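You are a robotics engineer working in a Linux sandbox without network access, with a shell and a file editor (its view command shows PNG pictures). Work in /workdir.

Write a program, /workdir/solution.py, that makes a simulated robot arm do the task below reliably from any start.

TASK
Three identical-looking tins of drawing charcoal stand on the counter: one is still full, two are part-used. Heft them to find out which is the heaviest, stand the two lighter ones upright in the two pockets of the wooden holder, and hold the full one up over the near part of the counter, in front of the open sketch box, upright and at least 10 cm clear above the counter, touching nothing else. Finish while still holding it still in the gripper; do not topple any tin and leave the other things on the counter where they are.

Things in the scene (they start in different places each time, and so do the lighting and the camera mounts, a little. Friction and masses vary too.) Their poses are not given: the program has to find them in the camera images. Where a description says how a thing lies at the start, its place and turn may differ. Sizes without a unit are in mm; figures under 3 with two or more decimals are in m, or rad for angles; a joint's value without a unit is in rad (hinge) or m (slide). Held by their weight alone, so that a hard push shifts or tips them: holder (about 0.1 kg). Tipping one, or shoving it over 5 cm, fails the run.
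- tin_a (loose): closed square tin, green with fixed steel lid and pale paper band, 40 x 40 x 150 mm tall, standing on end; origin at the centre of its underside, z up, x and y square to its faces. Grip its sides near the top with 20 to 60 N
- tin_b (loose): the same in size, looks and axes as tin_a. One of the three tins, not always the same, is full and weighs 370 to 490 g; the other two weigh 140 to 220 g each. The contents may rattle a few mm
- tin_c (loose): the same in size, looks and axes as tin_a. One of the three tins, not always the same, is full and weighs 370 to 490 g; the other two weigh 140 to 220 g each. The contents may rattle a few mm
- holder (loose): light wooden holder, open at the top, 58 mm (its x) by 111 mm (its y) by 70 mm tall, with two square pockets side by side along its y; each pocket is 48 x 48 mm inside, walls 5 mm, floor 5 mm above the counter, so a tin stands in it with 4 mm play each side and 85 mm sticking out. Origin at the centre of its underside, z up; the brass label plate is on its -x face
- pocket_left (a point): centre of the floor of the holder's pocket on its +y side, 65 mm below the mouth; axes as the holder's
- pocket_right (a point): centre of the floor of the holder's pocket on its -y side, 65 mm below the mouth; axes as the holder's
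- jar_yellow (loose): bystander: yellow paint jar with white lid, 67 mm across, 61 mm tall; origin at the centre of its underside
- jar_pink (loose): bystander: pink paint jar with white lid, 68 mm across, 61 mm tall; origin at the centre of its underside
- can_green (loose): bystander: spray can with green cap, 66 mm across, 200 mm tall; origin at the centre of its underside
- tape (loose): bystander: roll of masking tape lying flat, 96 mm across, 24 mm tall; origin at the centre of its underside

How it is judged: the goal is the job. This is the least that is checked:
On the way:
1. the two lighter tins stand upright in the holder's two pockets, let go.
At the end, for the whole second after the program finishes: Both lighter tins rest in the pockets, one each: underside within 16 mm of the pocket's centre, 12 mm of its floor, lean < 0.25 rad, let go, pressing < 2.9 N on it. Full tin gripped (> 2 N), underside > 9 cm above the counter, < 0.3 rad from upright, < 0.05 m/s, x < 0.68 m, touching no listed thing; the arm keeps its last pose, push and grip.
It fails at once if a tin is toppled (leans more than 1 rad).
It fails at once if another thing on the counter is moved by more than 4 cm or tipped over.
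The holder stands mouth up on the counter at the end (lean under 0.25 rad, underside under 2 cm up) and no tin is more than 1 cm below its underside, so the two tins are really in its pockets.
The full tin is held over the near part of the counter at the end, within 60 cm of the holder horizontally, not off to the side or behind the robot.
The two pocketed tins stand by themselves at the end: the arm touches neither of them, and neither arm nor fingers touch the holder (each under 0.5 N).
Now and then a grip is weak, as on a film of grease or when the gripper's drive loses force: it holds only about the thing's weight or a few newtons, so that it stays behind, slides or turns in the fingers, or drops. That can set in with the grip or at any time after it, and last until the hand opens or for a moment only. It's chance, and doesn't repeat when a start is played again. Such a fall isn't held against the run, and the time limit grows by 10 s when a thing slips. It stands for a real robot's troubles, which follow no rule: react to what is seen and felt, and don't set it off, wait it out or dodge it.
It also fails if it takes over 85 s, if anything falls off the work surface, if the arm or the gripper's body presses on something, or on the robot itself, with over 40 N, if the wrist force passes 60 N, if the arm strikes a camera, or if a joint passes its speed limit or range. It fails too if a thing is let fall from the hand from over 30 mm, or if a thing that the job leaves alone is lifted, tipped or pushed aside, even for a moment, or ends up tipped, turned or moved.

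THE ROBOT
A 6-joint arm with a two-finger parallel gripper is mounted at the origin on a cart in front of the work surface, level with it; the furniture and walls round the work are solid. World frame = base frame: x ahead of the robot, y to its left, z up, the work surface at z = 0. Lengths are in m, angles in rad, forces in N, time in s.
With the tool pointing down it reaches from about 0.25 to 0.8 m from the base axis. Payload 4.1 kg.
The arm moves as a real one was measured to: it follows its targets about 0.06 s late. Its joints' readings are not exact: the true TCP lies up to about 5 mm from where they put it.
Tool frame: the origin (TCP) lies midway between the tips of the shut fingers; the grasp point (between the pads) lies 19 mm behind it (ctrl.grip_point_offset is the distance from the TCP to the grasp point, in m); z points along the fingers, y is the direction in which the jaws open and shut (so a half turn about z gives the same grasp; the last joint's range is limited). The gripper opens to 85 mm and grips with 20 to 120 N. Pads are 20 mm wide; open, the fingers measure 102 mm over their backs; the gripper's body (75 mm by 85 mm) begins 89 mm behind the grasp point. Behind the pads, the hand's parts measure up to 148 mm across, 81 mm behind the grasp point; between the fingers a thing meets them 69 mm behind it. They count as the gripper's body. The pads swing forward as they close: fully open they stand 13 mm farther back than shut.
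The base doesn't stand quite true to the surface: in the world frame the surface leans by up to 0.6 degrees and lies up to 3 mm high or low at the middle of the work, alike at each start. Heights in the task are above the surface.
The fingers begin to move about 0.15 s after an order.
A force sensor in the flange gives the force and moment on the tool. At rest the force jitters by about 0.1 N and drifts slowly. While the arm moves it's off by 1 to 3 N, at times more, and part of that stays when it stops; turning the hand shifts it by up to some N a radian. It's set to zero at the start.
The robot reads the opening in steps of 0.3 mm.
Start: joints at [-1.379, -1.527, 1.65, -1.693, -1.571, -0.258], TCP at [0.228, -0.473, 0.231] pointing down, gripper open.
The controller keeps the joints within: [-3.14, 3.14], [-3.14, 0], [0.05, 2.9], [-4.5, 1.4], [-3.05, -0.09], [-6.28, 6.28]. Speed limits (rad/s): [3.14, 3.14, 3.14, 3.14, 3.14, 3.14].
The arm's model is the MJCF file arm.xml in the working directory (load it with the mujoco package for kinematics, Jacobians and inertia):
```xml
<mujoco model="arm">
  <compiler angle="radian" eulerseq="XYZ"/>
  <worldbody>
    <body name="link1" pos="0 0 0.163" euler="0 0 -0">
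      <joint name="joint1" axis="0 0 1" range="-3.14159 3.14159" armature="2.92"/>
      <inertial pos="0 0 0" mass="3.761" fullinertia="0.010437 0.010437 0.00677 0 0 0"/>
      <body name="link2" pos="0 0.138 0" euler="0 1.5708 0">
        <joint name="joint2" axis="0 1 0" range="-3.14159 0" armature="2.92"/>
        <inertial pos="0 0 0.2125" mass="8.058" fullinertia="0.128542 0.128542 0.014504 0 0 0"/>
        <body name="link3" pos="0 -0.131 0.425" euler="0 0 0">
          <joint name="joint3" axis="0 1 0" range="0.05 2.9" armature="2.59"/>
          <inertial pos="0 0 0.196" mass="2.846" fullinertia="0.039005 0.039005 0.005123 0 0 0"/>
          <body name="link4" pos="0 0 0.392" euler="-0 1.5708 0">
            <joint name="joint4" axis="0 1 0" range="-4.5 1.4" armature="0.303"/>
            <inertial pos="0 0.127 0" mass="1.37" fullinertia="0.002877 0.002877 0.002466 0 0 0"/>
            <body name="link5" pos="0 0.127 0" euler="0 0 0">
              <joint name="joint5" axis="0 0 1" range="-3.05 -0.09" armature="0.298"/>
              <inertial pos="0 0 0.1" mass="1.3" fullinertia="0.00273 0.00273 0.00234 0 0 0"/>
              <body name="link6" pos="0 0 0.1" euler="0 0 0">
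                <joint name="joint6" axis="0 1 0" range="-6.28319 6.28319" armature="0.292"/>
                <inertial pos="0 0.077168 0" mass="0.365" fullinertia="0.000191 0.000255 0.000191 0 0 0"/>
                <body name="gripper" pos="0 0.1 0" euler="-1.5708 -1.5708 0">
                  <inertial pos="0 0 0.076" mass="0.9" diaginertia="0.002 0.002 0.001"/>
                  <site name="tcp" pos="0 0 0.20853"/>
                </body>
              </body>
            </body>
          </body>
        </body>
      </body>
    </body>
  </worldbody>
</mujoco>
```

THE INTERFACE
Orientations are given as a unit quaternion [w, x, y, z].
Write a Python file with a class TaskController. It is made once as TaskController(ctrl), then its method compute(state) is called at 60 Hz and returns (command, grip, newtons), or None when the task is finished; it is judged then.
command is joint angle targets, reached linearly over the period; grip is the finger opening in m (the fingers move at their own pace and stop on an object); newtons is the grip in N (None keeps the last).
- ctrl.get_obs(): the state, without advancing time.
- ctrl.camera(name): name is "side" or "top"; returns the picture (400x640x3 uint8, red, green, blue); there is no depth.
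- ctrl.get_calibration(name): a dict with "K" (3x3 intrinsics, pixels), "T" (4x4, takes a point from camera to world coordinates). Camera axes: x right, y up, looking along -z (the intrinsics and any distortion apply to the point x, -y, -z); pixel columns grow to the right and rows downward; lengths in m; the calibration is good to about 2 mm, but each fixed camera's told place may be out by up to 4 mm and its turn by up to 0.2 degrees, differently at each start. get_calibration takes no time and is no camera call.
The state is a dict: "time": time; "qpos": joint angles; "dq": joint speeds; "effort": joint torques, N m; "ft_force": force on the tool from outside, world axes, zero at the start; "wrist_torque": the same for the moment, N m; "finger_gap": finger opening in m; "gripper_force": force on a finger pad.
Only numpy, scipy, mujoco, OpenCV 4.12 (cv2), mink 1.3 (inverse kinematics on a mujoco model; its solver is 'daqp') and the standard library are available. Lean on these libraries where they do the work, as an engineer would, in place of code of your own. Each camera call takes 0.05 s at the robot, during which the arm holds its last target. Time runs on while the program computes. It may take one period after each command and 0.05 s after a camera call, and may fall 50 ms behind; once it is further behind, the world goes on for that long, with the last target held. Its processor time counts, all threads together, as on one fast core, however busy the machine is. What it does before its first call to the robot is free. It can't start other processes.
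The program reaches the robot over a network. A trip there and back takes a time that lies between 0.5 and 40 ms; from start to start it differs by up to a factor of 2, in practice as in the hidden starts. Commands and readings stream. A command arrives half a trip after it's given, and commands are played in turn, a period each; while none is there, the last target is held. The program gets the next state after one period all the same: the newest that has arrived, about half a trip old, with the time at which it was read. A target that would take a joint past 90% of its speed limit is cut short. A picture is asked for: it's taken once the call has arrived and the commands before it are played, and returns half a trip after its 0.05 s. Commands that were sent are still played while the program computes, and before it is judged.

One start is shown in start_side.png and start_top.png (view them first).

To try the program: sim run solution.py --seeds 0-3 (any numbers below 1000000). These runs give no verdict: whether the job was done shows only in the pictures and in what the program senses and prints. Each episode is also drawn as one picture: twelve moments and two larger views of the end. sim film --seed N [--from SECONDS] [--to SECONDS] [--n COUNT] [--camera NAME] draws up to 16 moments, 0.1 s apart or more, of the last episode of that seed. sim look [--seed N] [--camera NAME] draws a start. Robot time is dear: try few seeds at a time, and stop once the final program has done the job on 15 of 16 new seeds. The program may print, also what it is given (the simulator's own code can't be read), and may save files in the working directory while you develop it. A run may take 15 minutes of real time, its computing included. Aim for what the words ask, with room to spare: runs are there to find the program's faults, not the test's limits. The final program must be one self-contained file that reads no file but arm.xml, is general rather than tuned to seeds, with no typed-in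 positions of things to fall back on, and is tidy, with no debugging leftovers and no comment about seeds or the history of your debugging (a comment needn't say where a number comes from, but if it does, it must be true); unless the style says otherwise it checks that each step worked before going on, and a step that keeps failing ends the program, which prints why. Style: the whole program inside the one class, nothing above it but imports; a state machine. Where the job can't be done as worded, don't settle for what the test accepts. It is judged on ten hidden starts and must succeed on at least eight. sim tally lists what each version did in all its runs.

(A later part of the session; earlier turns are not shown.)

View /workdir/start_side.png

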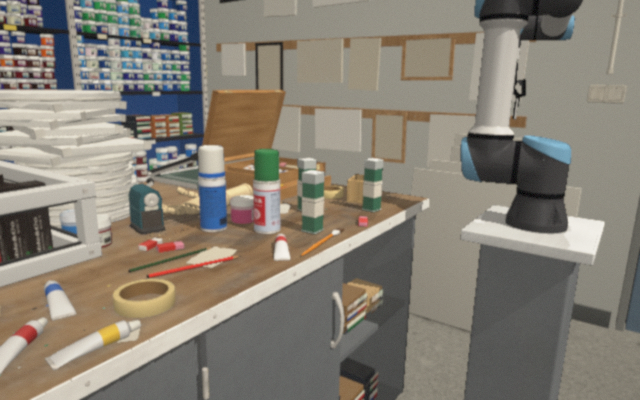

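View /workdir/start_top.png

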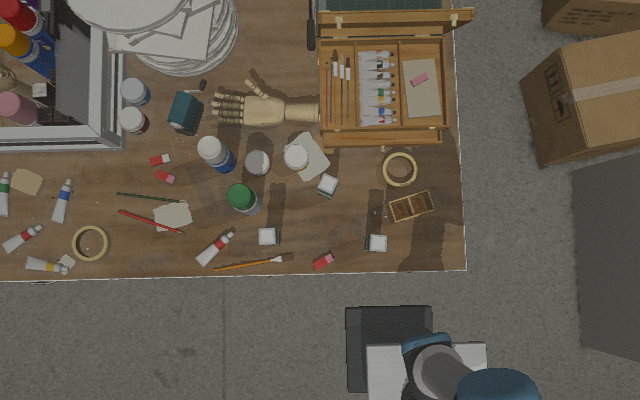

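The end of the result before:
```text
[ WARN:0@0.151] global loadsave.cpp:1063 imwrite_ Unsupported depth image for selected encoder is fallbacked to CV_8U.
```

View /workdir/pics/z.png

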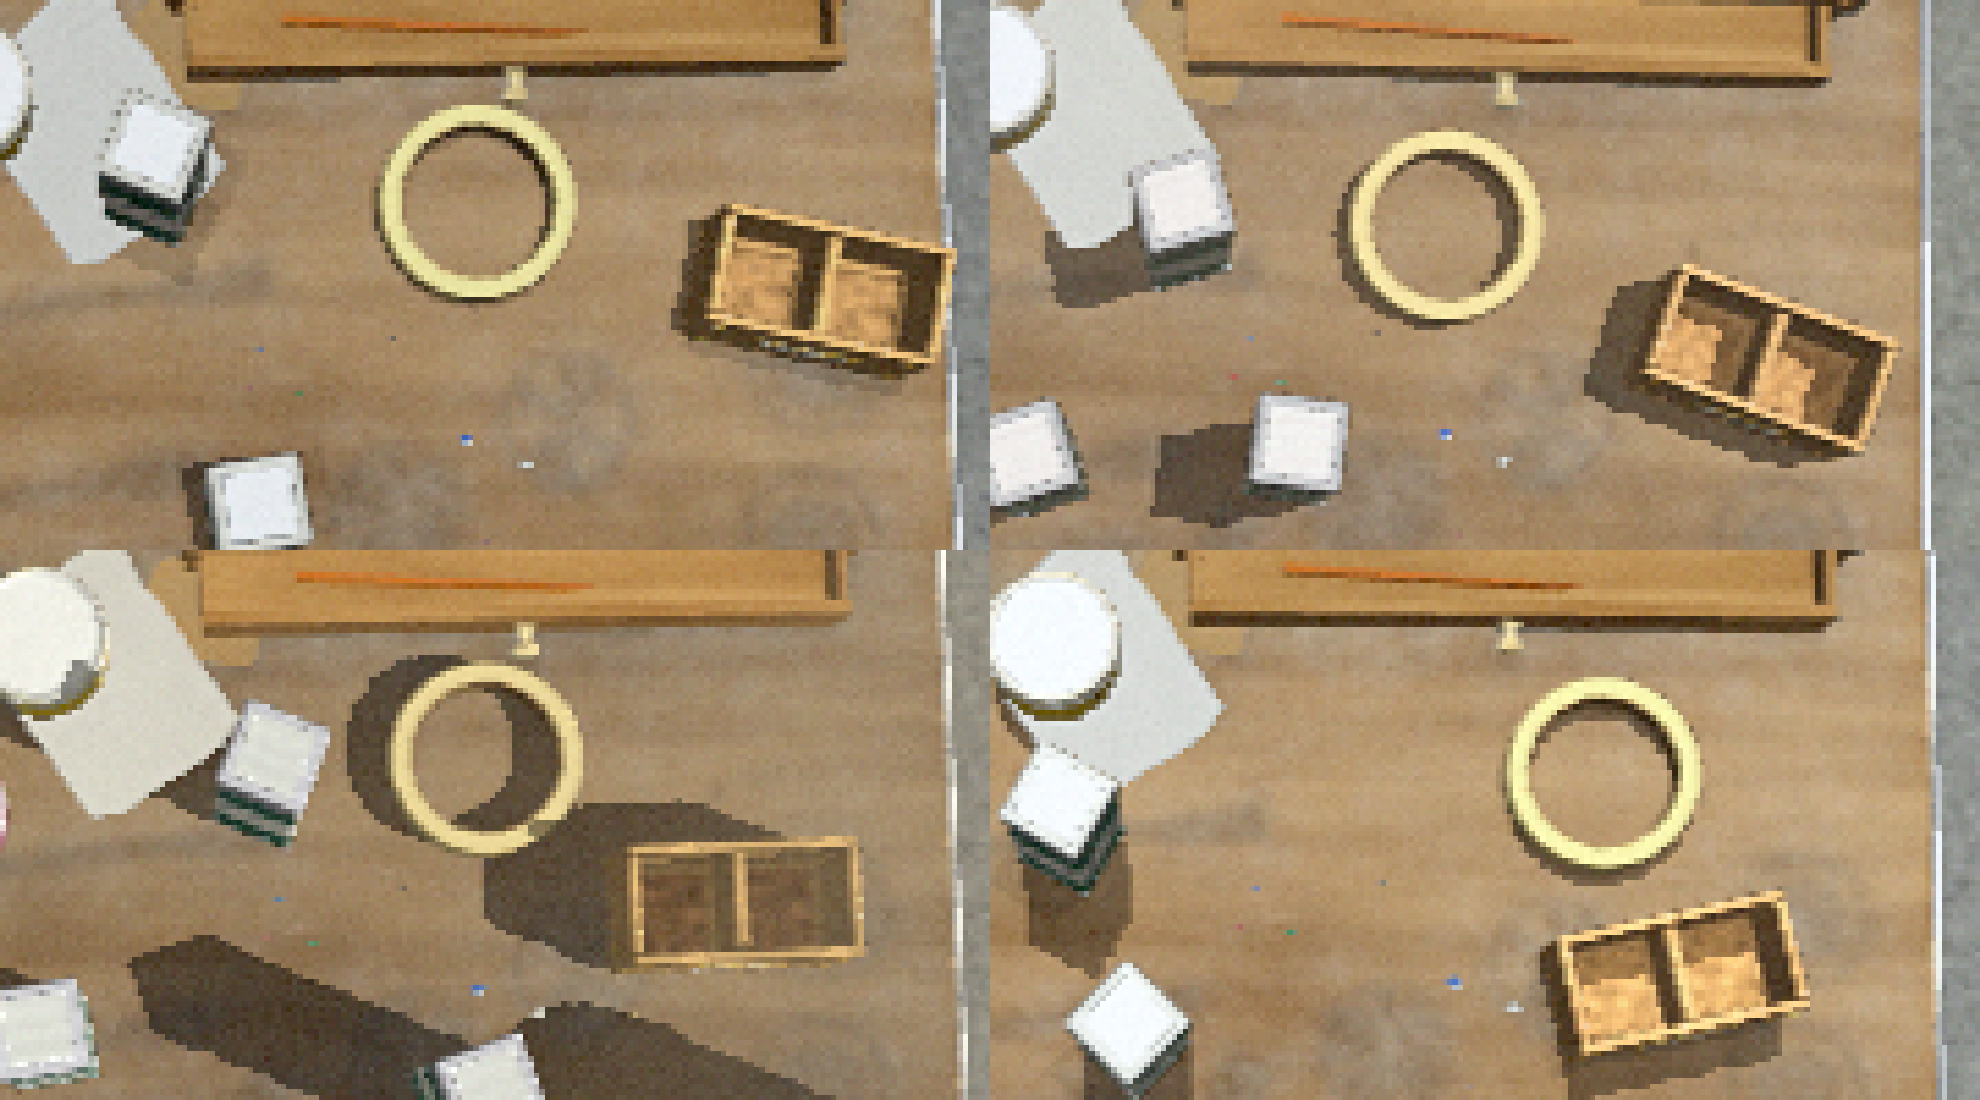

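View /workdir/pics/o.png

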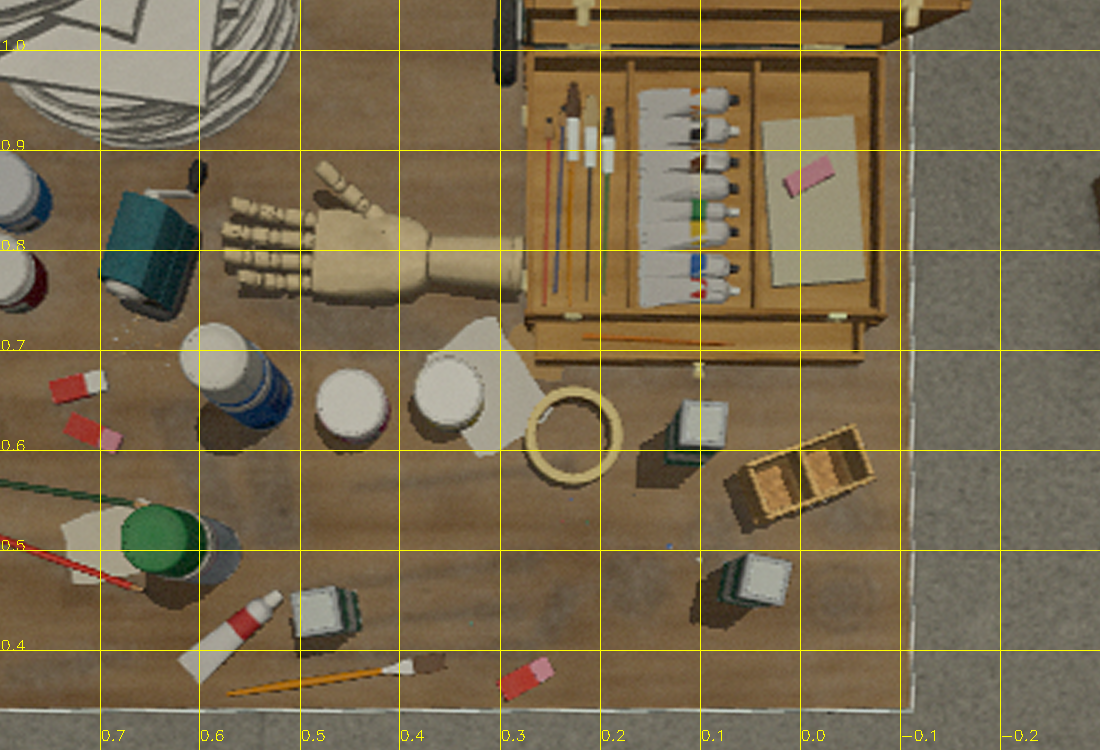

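```bash
cd /workdir; cat > vis.py <<'E'
import numpy as np, cv2
from scipy.optimize import least_squares
from scipy.special import ndtr
class V:
    AREA=((0.28,0.80),(-0.30,0.70)); CELL=0.002
    TIN_W,TIN_H=0.040,0.150
    LID=0.0205
    HOLDER_H=0.070
    BLUR=0.0016
    def __init__(s,cal): s.cal=cal
    @staticmethod
    def rot(a):
        return np.array([[np.cos(a),-np.sin(a)],[np.sin(a),np.cos(a)]])
    def project(self,cam,xy,z):
        K,T=self.cal[cam]['K'],self.cal[cam]['T']
        xy=np.asarray(xy,float)
        p=np.concatenate([xy,np.broadcast_to(z,xy.shape[:-1])[...,None]],-1)
        u=((p-T[:3,3])@T[:3,:3]*[1,-1,-1])@K.T
        return u[...,:2]/u[...,2:]
    def unproject(self,uv,z):
        K,T=self.cal['top']['K'],self.cal['top']['T']
        ray=(np.c_[uv,np.ones(len(uv))]@np.linalg.inv(K).T*[1,-1,-1])@T[:3,:3].T
        return T[:2,3]+ray[:,:2]*(z-T[2,3])/ray[:,2:]
    def plan_view(self,img,z,area=None):
        (x0,x1),(y0,y1)=area or self.AREA
        g=np.dstack(np.meshgrid(np.arange(x0,x1,self.CELL),np.arange(y0,y1,self.CELL),indexing='ij'))
        uv=self.project('top',g,z).astype(np.float32)
        return cv2.remap(img,uv[...,0],uv[...,1],cv2.INTER_LINEAR,borderMode=cv2.BORDER_REPLICATE),g
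    def strip_mean(self,view,yaw,centre,normal,length):
        n=int((np.hypot(*centre)+length/2)/self.CELL)+3
        g=np.dstack(np.mgrid[-n:n+1,-n:n+1])*self.CELL@self.rot(yaw)-centre
        k=np.exp(-.5*(g@normal/0.0011)**2)*(np.abs(g@[normal[1],-normal[0]])<length/2)
        return cv2.filter2D(view,-1,(k/k.sum()).astype(np.float32))
    def line_scores(self,view,yaws,lines,combine):
        # view turned once per yaw so strips are box filters
        h,w=view.shape; best=np.full((h,w),-np.inf,np.float32); arg=np.zeros((h,w))
        return best,arg
    def search(self,view,grid,yaws,score,count,apart):
        h,w=view.shape; n=int(np.hypot(h,w))
        best=np.full((h,w),-9,np.float32); arg=np.zeros((h,w))
        for yaw in yaws:
            M=cv2.getRotationMatrix2D((w/2,h/2),-np.degrees(yaw),1); M[:,2]+=((n-w)/2,(n-h)/2)
            sc=score(cv2.warpAffine(view,M,(n,n),borderMode=cv2.BORDER_REPLICATE))
            sc=cv2.warpAffine(sc,M,(w,h),flags=cv2.INTER_LINEAR|cv2.WARP_INVERSE_MAP)
            arg[sc>best]=yaw; best=np.maximum(best,sc)
        out=[]
        for _ in range(count):
            i=np.unravel_index(best.argmax(),best.shape)
            out.append((np.r_[grid[i],arg[i]],float(best[i])))
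            best[np.linalg.norm(grid-grid[i],axis=2)<apart]=-9
        return out
    def lid_score(self,v):
        tot=0
        inside=cv2.blur(v,(15,15))
        for ax,k in ((0,(17,1)),(1,(1,17))):
            m=cv2.blur(v,k)
            for s in (1,-1):
                tot=tot+np.clip(np.minimum(np.roll(m,9*s,ax),inside)-np.roll(m,12*s,ax),-0.1,0.6)
        rough=np.sqrt(np.maximum(cv2.blur(v*v,(15,15))-inside**2,0))
        return tot/4-rough
    def rim_score(self,v):
        tot=0
        for ax,k,places in ((0,(21,1),[(a,b) for a in (-13,13) for b in (-13,13)]),(1,(1,21),[(0,-26),(0,0),(0,26)])):
            m=cv2.blur(v,k)
            r=np.clip(m-np.maximum(np.roll(m,2,ax),np.roll(m,-2,ax))*.5-(np.roll(m,3,ax)+np.roll(m,-3,ax))*.25,-0.1,0.3)
            for p in places: tot=tot+np.roll(r,p,(0,1))
        return tot/7
    def fit(self,img,pose,z,strips):
        """strips: (centre, normal, half length, edges along the normal, reach)"""
        c=self.project('top',pose[:2],z).round().astype(int)
        uv=(np.dstack(np.mgrid[-32:33,-32:33]).reshape(-1,2)+c).clip(0,[639,399])
        xy,rgb=self.unproject(uv,z),img[uv[:,1],uv[:,0]]
        for blur in (1.5*self.BLUR,self.BLUR):
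            loc=(xy-pose[:2])@self.rot(pose[2]); parts=[]
            for centre,normal,half,edges in strips:
                d=(loc-centre)@normal; t=(loc-centre)@[normal[1],-normal[0]]
                m=(np.abs(t)<half)&(d>edges[0]-0.0045)&(d<edges[-1]+0.0045)
                parts.append((xy[m],rgb[m],np.dot(centre,normal)+np.array(edges),normal))
            def res(p):
                out=[]
                for q,col,edges,normal in parts:
                    d=(q-p[:2])@(self.rot(p[2])@normal)
                    A=np.c_[np.ones(len(d)),ndtr((d[:,None]-edges)/blur)]
                    out.append((col-A@np.linalg.solve(A.T@A+1e-6*np.eye(A.shape[1]),A.T@col)).ravel())
                return np.concatenate(out)
            r=least_squares(res,pose,x_scale=[1e-3,1e-3,0.03],max_nfev=15,ftol=1e-4); pose=r.x
        self.rms=np.sqrt(np.mean(r.fun**2))
        return pose
    def lid_strips(self):
        return [((0,0),np.array(n),0.017,[self.LID]) for n in ((1,0),(-1,0),(0,1),(0,-1))]
    def rim_strips(self,a=0.0265,b=0.053,w=0.0025):
        e=[-w,w]
        return [((x,y),np.array((1,0)),0.02,e) for x in (-a,a) for y in (-.0265,.0265)]+[((0,y),np.array((0,1)),0.02,e) for y in (-b,0,b)]
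    def greenness(self,side,xy):
        z=np.array([.012,.022,.032,.098,.108,.118])
        uv=self.project('side',np.tile(xy,(len(z),1)),z).round().astype(int).clip(0,[639,399])
        c=side[uv[:,1],uv[:,0]]
        return (c[:,1]>1.15*c[:,0]).astype(int)
if __name__=='__main__':
    import pickle,glob,time
    cv2.setNumThreads(1)
    D=[pickle.load(open(f,'rb')) for f in sorted(glob.glob('data/*.pkl'))]
    R=[]
    for i,d in enumerate(D):
        v=V({n:d[n][1] for n in ('top','side')}); img=d['top'][0].astype(np.float32); side=d['side'][0].astype(np.float32)
        t=time.time()
        view,g=v.plan_view(np.log(img[...,2]+10),0.15)
        L=v.search(view,g,np.radians(np.arange(0,90,7.5)),v.lid_score,6,0.04)
        view,g=v.plan_view(np.log(img[...,0]+img[...,1]+20),0.07)
        H=v.search(view,g,np.radians(np.arange(-90,90,4)),v.rim_score,2,0.08)
        t1=time.time()-t
        print(i,'%.2f'%t1,' | '.join('%.2f,%.2f %.2f g%d'%(*p[:2],s,v.greenness(side,p[:2]).sum()) for p,s in L),' H',' | '.join('%.2f,%.2f %.0f %.2f'%(*p[:2],np.degrees(p[2]),s) for p,s in H))
        R.append((L,H))
    pickle.dump(R,open('coarse.pk','wb'))
E
python vis.py
```

```text
0 0.58 0.44,0.46 0.55 g6 | 0.60,0.12 0.55 g6 | 0.47,0.06 0.53 g6 | 0.50,0.66 0.34 g3 | 0.73,0.15 0.31 g0 | 0.75,-0.01 0.29 g0  H 0.57,0.00 22 0.22 | 0.77,-0.07 -90 0.09
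1 0.49 0.49,0.35 0.57 g4 | 0.42,0.18 0.55 g4 | 0.58,0.29 0.37 g4 | 0.51,0.66 0.32 g3 | 0.74,0.15 0.30 g0 | 0.62,0.27 0.29 g0  H 0.53,-0.04 -22 0.24 | 0.40,-0.07 -90 0.09
2 0.39 0.48,0.31 0.54 g4 | 0.48,0.11 0.54 g4 | 0.58,0.19 0.53 g0 | 0.60,0.30 0.37 g0 | 0.51,0.66 0.33 g3 | 0.74,0.15 0.30 g0  H 0.58,-0.04 -18 0.27 | 0.60,0.07 -14 0.10
3 0.41 0.43,0.18 0.55 g6 | 0.48,0.34 0.54 g6 | 0.56,0.17 0.52 g0 | 0.50,0.66 0.31 g3 | 0.74,0.14 0.30 g0 | 0.76,-0.02 0.29 g3  H 0.47,0.04 6 0.21 | 0.47,-0.05 2 0.09
4 0.43 0.45,0.23 0.58 g4 | 0.46,0.43 0.56 g5 | 0.48,0.08 0.50 g0 | 0.50,0.13 0.49 g0 | 0.58,0.29 0.31 g0 | 0.73,0.15 0.31 g0  H 0.50,0.09 -18 0.27 | 0.78,-0.30 -78 0.09
5 0.40 0.41,0.13 0.58 g6 | 0.46,0.37 0.58 g6 | 0.54,0.25 0.57 g0 | 0.55,0.04 0.45 g0 | 0.54,-0.01 0.43 g0 | 0.50,0.66 0.32 g3  H 0.56,-0.02 -10 0.28 | 0.77,0.63 -18 0.10
6 0.36 0.50,0.20 0.59 g4 | 0.46,0.32 0.57 g6 | 0.58,0.22 0.53 g6 | 0.74,0.14 0.32 g0 | 0.55,0.04 0.29 g0 | 0.76,-0.02 0.29 g1  H 0.56,-0.01 -6 0.26 | 0.32,0.68 2 0.08
7 0.47 0.47,0.23 0.55 g6 | 0.50,0.41 0.54 g6 | 0.57,0.01 0.46 g0 | 0.56,-0.03 0.39 g0 | 0.63,0.28 0.32 g0 | 0.73,0.15 0.31 g2  H 0.58,-0.04 -14 0.26 | 0.79,0.52 -6 0.10
8 0.38 0.54,0.25 0.59 g6 | 0.47,0.45 0.58 g6 | 0.45,0.22 0.58 g6 | 0.73,0.15 0.31 g0 | 0.50,0.66 0.31 g3 | 0.49,0.04 0.31 g0  H 0.51,-0.01 14 0.19 | 0.56,0.52 86 0.09
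9 0.47 0.48,0.29 0.57 g4 | 0.48,0.46 0.57 g4 | 0.58,0.32 0.44 g0 | 0.62,0.27 0.33 g2 | 0.49,0.07 0.31 g0 | 0.74,0.15 0.30 g2  H 0.51,0.03 14 0.25 | 0.77,0.63 -18 0.09
10 0.39 0.45,0.21 0.56 g4 | 0.51,0.34 0.54 g0 | 0.45,0.46 0.53 g2 | 0.73,0.15 0.31 g0 | 0.50,0.66 0.30 g3 | 0.75,-0.01 0.29 g0  H 0.60,-0.04 -14 0.22 | 0.78,-0.07 -90 0.09
11 0.50 0.39,0.17 0.59 g6 | 0.48,0.24 0.58 g6 | 0.57,0.23 0.55 g6 | 0.50,0.66 0.33 g0 | 0.60,0.33 0.30 g0 | 0.73,0.15 0.30 g0  H 0.49,0.03 -22 0.29 | 0.37,-0.05 2 0.10
12 0.55 0.54,0.38 0.58 g6 | 0.45,0.19 0.58 g6 | 0.47,0.34 0.57 g6 | 0.50,0.03 0.51 g0 | 0.49,-0.01 0.46 g0 | 0.50,0.66 0.31 g3  H 0.50,-0.02 -14 0.27 | 0.78,0.09 86 0.08
13 0.53 0.46,0.07 0.56 g6 | 0.48,0.28 0.55 g6 | 0.55,0.39 0.55 g6 | 0.61,0.30 0.34 g1 | 0.51,0.66 0.30 g3 | 0.74,0.15 0.30 g2  H 0.57,-0.03 -10 0.20 | 0.40,-0.07 -90 0.08
14 0.42 0.51,0.45 0.58 g5 | 0.47,0.14 0.58 g5 | 0.58,0.32 0.40 g0 | 0.50,0.66 0.33 g3 | 0.73,0.15 0.30 g3 | 0.62,0.27 0.29 g0  H 0.56,-0.03 18 0.25 | 0.58,0.55 -86 0.10
15 0.42 0.45,0.41 0.57 g5 | 0.48,0.16 0.55 g6 | 0.56,0.32 0.49 g6 | 0.73,0.15 0.30 g3 | 0.75,-0.01 0.29 g0 | 0.59,0.01 0.28 g0  H 0.59,-0.04 -22 0.24 | 0.78,-0.30 -78 0.08
16 0.52 0.48,0.39 0.57 g6 | 0.45,0.15 0.57 g6 | 0.56,0.27 0.53 g0 | 0.51,0.06 0.41 g2 | 0.50,0.01 0.38 g1 | 0.60,0.30 0.35 g0  H 0.52,0.01 -6 0.26 | 0.68,0.10 2 0.09
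17 0.43 0.43,0.12 0.56 g6 | 0.44,0.45 0.55 g6 | 0.60,0.12 0.53 g6 | 0.50,0.66 0.32 g3 | 0.75,-0.01 0.29 g0 | 0.73,0.15 0.29 g0  H 0.48,-0.01 -6 0.25 | 0.46,-0.10 -10 0.09
18 0.54 0.45,0.32 0.55 g6 | 0.53,0.28 0.55 g6 | 0.46,0.20 0.53 g6 | 0.50,0.66 0.33 g3 | 0.73,0.15 0.32 g3 | 0.44,0.07 0.30 g0  H 0.44,0.03 -18 0.25 | 0.32,0.46 -2 0.09
19 0.52 0.45,0.17 0.55 g6 | 0.47,0.37 0.53 g6 | 0.54,0.38 0.51 g1 | 0.52,0.03 0.43 g0 | 0.51,-0.01 0.35 g0 | 0.50,0.66 0.31 g3  H 0.53,-0.02 -22 0.25 | 0.78,-0.07 -90 0.09
20 0.39 0.49,0.33 0.55 g4 | 0.49,0.21 0.55 g4 | 0.60,0.26 0.30 g5 | 0.51,0.66 0.30 g3 | 0.74,0.15 0.29 g3 | 0.76,-0.01 0.29 g0  H 0.55,-0.02 -18 0.27 | 0.40,-0.07 -90 0.08
21 0.40 0.45,0.13 0.58 g6 | 0.60,0.23 0.57 g3 | 0.48,0.33 0.53 g6 | 0.50,0.66 0.34 g3 | 0.66,0.34 0.31 g0 | 0.67,0.55 0.30 g5  H 0.54,0.00 2 0.22 | 0.37,0.69 -2 0.08
22 0.49 0.50,0.24 0.59 g4 | 0.54,0.31 0.59 g4 | 0.45,0.08 0.58 g4 | 0.53,0.05 0.35 g0 | 0.52,0.10 0.32 g0 | 0.73,0.14 0.31 g0  H 0.54,0.06 6 0.27 | 0.77,0.61 74 0.09
23 0.56 0.47,0.19 0.57 g5 | 0.44,0.37 0.56 g4 | 0.59,0.26 0.35 g5 | 0.50,0.66 0.32 g3 | 0.73,0.14 0.31 g3 | 0.68,0.54 0.30 g4  H 0.51,-0.02 -18 0.26 | 0.78,-0.07 -90 0.10
```

```bash
cd /workdir; cat > vis2.py <<'E'
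from vis import *
import pickle,glob,time
cv2.setNumThreads(1)
def flank(self,img,pose):
    sq=pose[:2]+np.array([(1,1),(1,-1),(-1,-1),(-1,1)])@self.rot(pose[2]).T*0.019
    big=pose[:2]+(sq-pose[:2])*1.2
    m=np.zeros(img.shape[:2],np.uint8)
    hull=cv2.convexHull(np.vstack([self.project('top',sq,z) for z in (0.005,self.TIN_H)]).astype(np.float32))
    cv2.fillConvexPoly(m,(hull*16).astype(np.int32),1,shift=4)
    cv2.fillConvexPoly(m,(self.project('top',big,self.TIN_H)*16).astype(np.int32),0,shift=4)
    u,v=self.project('top',pose[:2],self.TIN_H).round().astype(int)
    lid=img[v-4:v+5,u-4:u+5].mean((0,1))
    c=img[m>0]/lid
    good=(c[:,0]<1.12*c[:,1])&(c[:,1]<0.65)
    return (2*good.sum()-len(c))/(len(c)+15), lid[2]/lid[0], len(c)
D=[pickle.load(open(f,'rb')) for f in sorted(glob.glob('data/*.pkl'))]
ims=[]
for i,d in enumerate(D):
    v=V({n:d[n][1] for n in ('top','side')}); img=d['top'][0].astype(np.float32); side=d['side'][0].astype(np.float32)
    view,g=v.plan_view(np.log(img[...,2]+10),0.15)
    L=v.search(view,g,np.radians(np.arange(0,90,7.5)),v.lid_score,14,0.03)
    o=[]
    for p,s in L:
        f,nb,n=flank(v,img,p)
        o.append((s+0.2*f-2*max(0,0.8-nb),s,f,nb,p))
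    o.sort(key=lambda a:-a[0])
    print(i,' | '.join('%.2f,%.2f S%.2f (%.2f %.2f %.2f)'%(*a[4][:2],*a[:4]) for a in o[:5]))
    view,g=v.plan_view(np.log(img[...,0]+img[...,1]+20),0.07)
    H=v.search(view,g,np.radians(np.arange(-90,90,4)),v.rim_score,1,0.08)[0][0]
    t=time.time(); row=[]
    for k,p in enumerate([a[4] for a in o[:3]]+[H]):
        z=0.15 if k<3 else 0.07
        st=v.lid_strips() if k<3 else v.rim_strips()
        q=v.fit(img,p,z,st); q2=v.fit(d['top2'].astype(np.float32),p+[.001,-.001,.03],z,st)
        #print('   ',((q-p)*[1e3,1e3,57]).round(1),((q2-q)*[1e3,1e3,57]).round(2),v.rms.round(1))
        c=v.project('top',q[:2],z).round().astype(int); R=16 if k<3 else 28; S=224/(2*R)
        t_=cv2.resize(d['top'][0][c[1]-R:c[1]+R,c[0]-R:c[0]+R],(224,224),interpolation=cv2.INTER_NEAREST)
        for cen,n,half,e in st:
            for ee in e:
                pts=np.array([np.array(cen)+n*ee+s*half*np.array([n[1],-n[0]]) for s in(-1,1)])@v.rot(q[2]).T+q[:2]
                u=((v.project('top',pts,z)-c+R+.5)*S).astype(int); cv2.line(t_,tuple(u[0]),tuple(u[1]),(255,0,0))
        row.append(t_)
    ims.append(np.hstack(row))
print(time.time()-t)
for b in range(2): cv2.imwrite(f'pics/fit{b}.png',np.vstack([np.hstack(ims[b*12+2*j:b*12+2*j+2]) for j in range(6)])[...,::-1])
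E
python vis2.py
```

View /workdir/pics/fit0.png

View /workdir/pics/fit1.png

```text
0 0.60,0.12 S0.71 (0.55 0.80 0.94) | 0.44,0.46 S0.70 (0.55 0.74 0.94) | 0.47,0.06 S0.69 (0.53 0.80 0.94) | 0.67,0.56 S0.31 (0.25 0.28 0.89) | 0.63,0.35 S0.22 (0.28 -0.33 0.91)
1 0.49,0.35 S0.70 (0.57 0.62 0.97) | 0.42,0.18 S0.68 (0.55 0.64 0.97) | 0.58,0.29 S0.52 (0.37 0.77 0.97) | 0.75,0.30 S0.19 (0.27 0.40 0.72) | 0.65,0.35 S0.19 (0.28 -0.44 0.96)
2 0.58,0.19 S0.69 (0.53 0.80 0.98) | 0.48,0.11 S0.68 (0.54 0.71 0.98) | 0.48,0.31 S0.61 (0.54 0.32 0.98) | 0.68,0.54 S0.43 (0.28 0.73 0.92) | 0.57,0.53 S0.30 (0.29 0.05 1.18)
3 0.56,0.17 S0.67 (0.52 0.71 1.00) | 0.48,0.34 S0.63 (0.54 0.48 1.00) | 0.43,0.18 S0.55 (0.55 0.00 1.00) | 0.64,0.37 S0.18 (0.29 -0.51 0.97) | 0.75,0.29 S0.15 (0.24 0.22 0.73)
4 0.46,0.43 S0.66 (0.56 0.52 1.06) | 0.45,0.23 S0.58 (0.58 0.00 1.06) | 0.58,0.29 S0.46 (0.31 0.78 1.06) | 0.50,0.58 S0.26 (0.27 -0.02 1.21) | 0.62,0.35 S0.17 (0.30 -0.62 1.06)
5 0.54,0.25 S0.68 (0.57 0.52 1.09) | 0.41,0.13 S0.66 (0.58 0.39 1.09) | 0.46,0.37 S0.64 (0.58 0.30 1.09) | 0.65,0.34 S0.15 (0.29 -0.71 1.09) | 0.50,0.66 S0.13 (0.32 -0.95 1.00)
6 0.50,0.20 S0.68 (0.59 0.48 1.03) | 0.58,0.22 S0.67 (0.53 0.67 1.03) | 0.46,0.32 S0.59 (0.57 0.14 1.03) | 0.67,0.54 S0.42 (0.24 0.90 1.03) | 0.74,0.14 S0.13 (0.32 -0.93 1.03)
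7 0.50,0.41 S0.67 (0.54 0.64 1.04) | 0.47,0.23 S0.55 (0.55 0.00 1.04) | 0.63,0.28 S0.45 (0.32 0.66 1.04) | 0.65,0.36 S0.18 (0.30 -0.59 1.04) | 0.62,0.32 S0.16 (0.27 -0.56 1.00)
8 0.47,0.45 S0.70 (0.58 0.57 1.11) | 0.54,0.25 S0.64 (0.59 0.27 1.11) | 0.45,0.22 S0.58 (0.58 0.00 1.11) | 0.65,0.35 S0.16 (0.29 -0.65 1.11) | 0.73,0.15 S0.12 (0.31 -0.94 1.09)
9 0.48,0.46 S0.72 (0.57 0.75 1.03) | 0.48,0.29 S0.64 (0.57 0.35 1.03) | 0.58,0.32 S0.59 (0.44 0.78 1.03) | 0.65,0.32 S0.15 (0.29 -0.70 1.04) | 0.60,0.39 S0.15 (0.28 -0.66 1.03)
10 0.45,0.46 S0.68 (0.53 0.73 0.98) | 0.51,0.34 S0.66 (0.54 0.58 0.98) | 0.45,0.21 S0.58 (0.56 0.12 0.98) | 0.67,0.55 S0.24 (0.23 0.04 0.91) | 0.73,0.15 S0.12 (0.31 -0.93 0.94)
11 0.57,0.23 S0.70 (0.55 0.78 0.98) | 0.48,0.24 S0.68 (0.58 0.46 0.98) | 0.39,0.17 S0.64 (0.59 0.24 0.98) | 0.53,0.46 S0.30 (0.29 0.06 1.20) | 0.60,0.33 S0.21 (0.30 -0.42 0.96)
12 0.54,0.38 S0.69 (0.58 0.52 1.02) | 0.47,0.34 S0.68 (0.57 0.57 1.02) | 0.45,0.19 S0.57 (0.58 -0.05 1.02) | 0.61,0.42 S0.17 (0.30 -0.65 1.02) | 0.66,0.35 S0.13 (0.27 -0.69 1.03)
13 0.55,0.39 S0.71 (0.55 0.84 1.01) | 0.46,0.07 S0.70 (0.56 0.69 1.02) | 0.48,0.28 S0.55 (0.55 0.00 1.02) | 0.61,0.30 S0.17 (0.34 -0.81 0.93) | 0.65,0.34 S0.15 (0.26 -0.54 0.98)
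14 0.47,0.14 S0.73 (0.58 0.76 1.00) | 0.51,0.45 S0.72 (0.58 0.73 1.00) | 0.58,0.32 S0.52 (0.40 0.56 1.00) | 0.67,0.55 S0.33 (0.27 0.33 0.92) | 0.66,0.35 S0.15 (0.25 -0.53 0.94)
15 0.45,0.41 S0.71 (0.57 0.71 1.03) | 0.48,0.16 S0.66 (0.55 0.55 1.03) | 0.56,0.32 S0.61 (0.49 0.63 1.03) | 0.66,0.56 S0.34 (0.23 0.55 1.03) | 0.65,0.34 S0.14 (0.26 -0.61 1.03)
16 0.48,0.39 S0.67 (0.57 0.51 1.05) | 0.45,0.15 S0.67 (0.57 0.52 1.05) | 0.56,0.27 S0.62 (0.53 0.49 1.05) | 0.60,0.30 S0.18 (0.35 -0.87 1.02) | 0.63,0.34 S0.16 (0.28 -0.60 1.05)
17 0.43,0.12 S0.69 (0.56 0.63 0.98) | 0.44,0.45 S0.64 (0.55 0.47 0.99) | 0.60,0.12 S0.63 (0.53 0.51 0.98) | 0.66,0.32 S0.16 (0.28 -0.62 1.01) | 0.50,0.66 S0.13 (0.32 -0.95 0.89)
18 0.53,0.28 S0.68 (0.55 0.67 0.98) | 0.45,0.32 S0.61 (0.55 0.31 0.98) | 0.46,0.20 S0.57 (0.53 0.17 0.98) | 0.59,0.32 S0.18 (0.28 -0.50 0.94) | 0.56,0.47 S0.17 (0.29 -0.64 0.94)
19 0.54,0.38 S0.63 (0.51 0.62 1.01) | 0.47,0.37 S0.62 (0.53 0.46 1.03) | 0.45,0.17 S0.62 (0.55 0.36 1.06) | 0.63,0.37 S0.14 (0.27 -0.62 0.98) | 0.73,0.15 S0.12 (0.31 -0.94 0.96)
20 0.49,0.33 S0.65 (0.55 0.47 0.98) | 0.49,0.21 S0.63 (0.55 0.39 0.99) | 0.60,0.26 S0.46 (0.30 0.82 0.98) | 0.67,0.56 S0.35 (0.25 0.51 0.97) | 0.65,0.35 S0.18 (0.28 -0.50 1.04)
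21 0.45,0.13 S0.73 (0.58 0.76 0.96) | 0.60,0.23 S0.70 (0.57 0.68 0.97) | 0.48,0.33 S0.50 (0.53 -0.15 0.96) | 0.66,0.34 S0.25 (0.31 -0.28 0.96) | 0.50,0.66 S0.16 (0.34 -0.92 0.87)
22 0.54,0.31 S0.69 (0.59 0.49 1.07) | 0.45,0.08 S0.68 (0.58 0.50 1.07) | 0.50,0.24 S0.57 (0.59 -0.09 1.07) | 0.54,0.55 S0.27 (0.27 0.01 1.16) | 0.63,0.37 S0.16 (0.30 -0.68 1.07)
23 0.44,0.37 S0.69 (0.56 0.67 0.95) | 0.47,0.19 S0.67 (0.57 0.53 0.95) | 0.59,0.26 S0.50 (0.35 0.74 0.95) | 0.68,0.54 S0.41 (0.30 0.58 0.89) | 0.55,0.43 S0.27 (0.24 0.15 1.14)
0.09821295738220215
```

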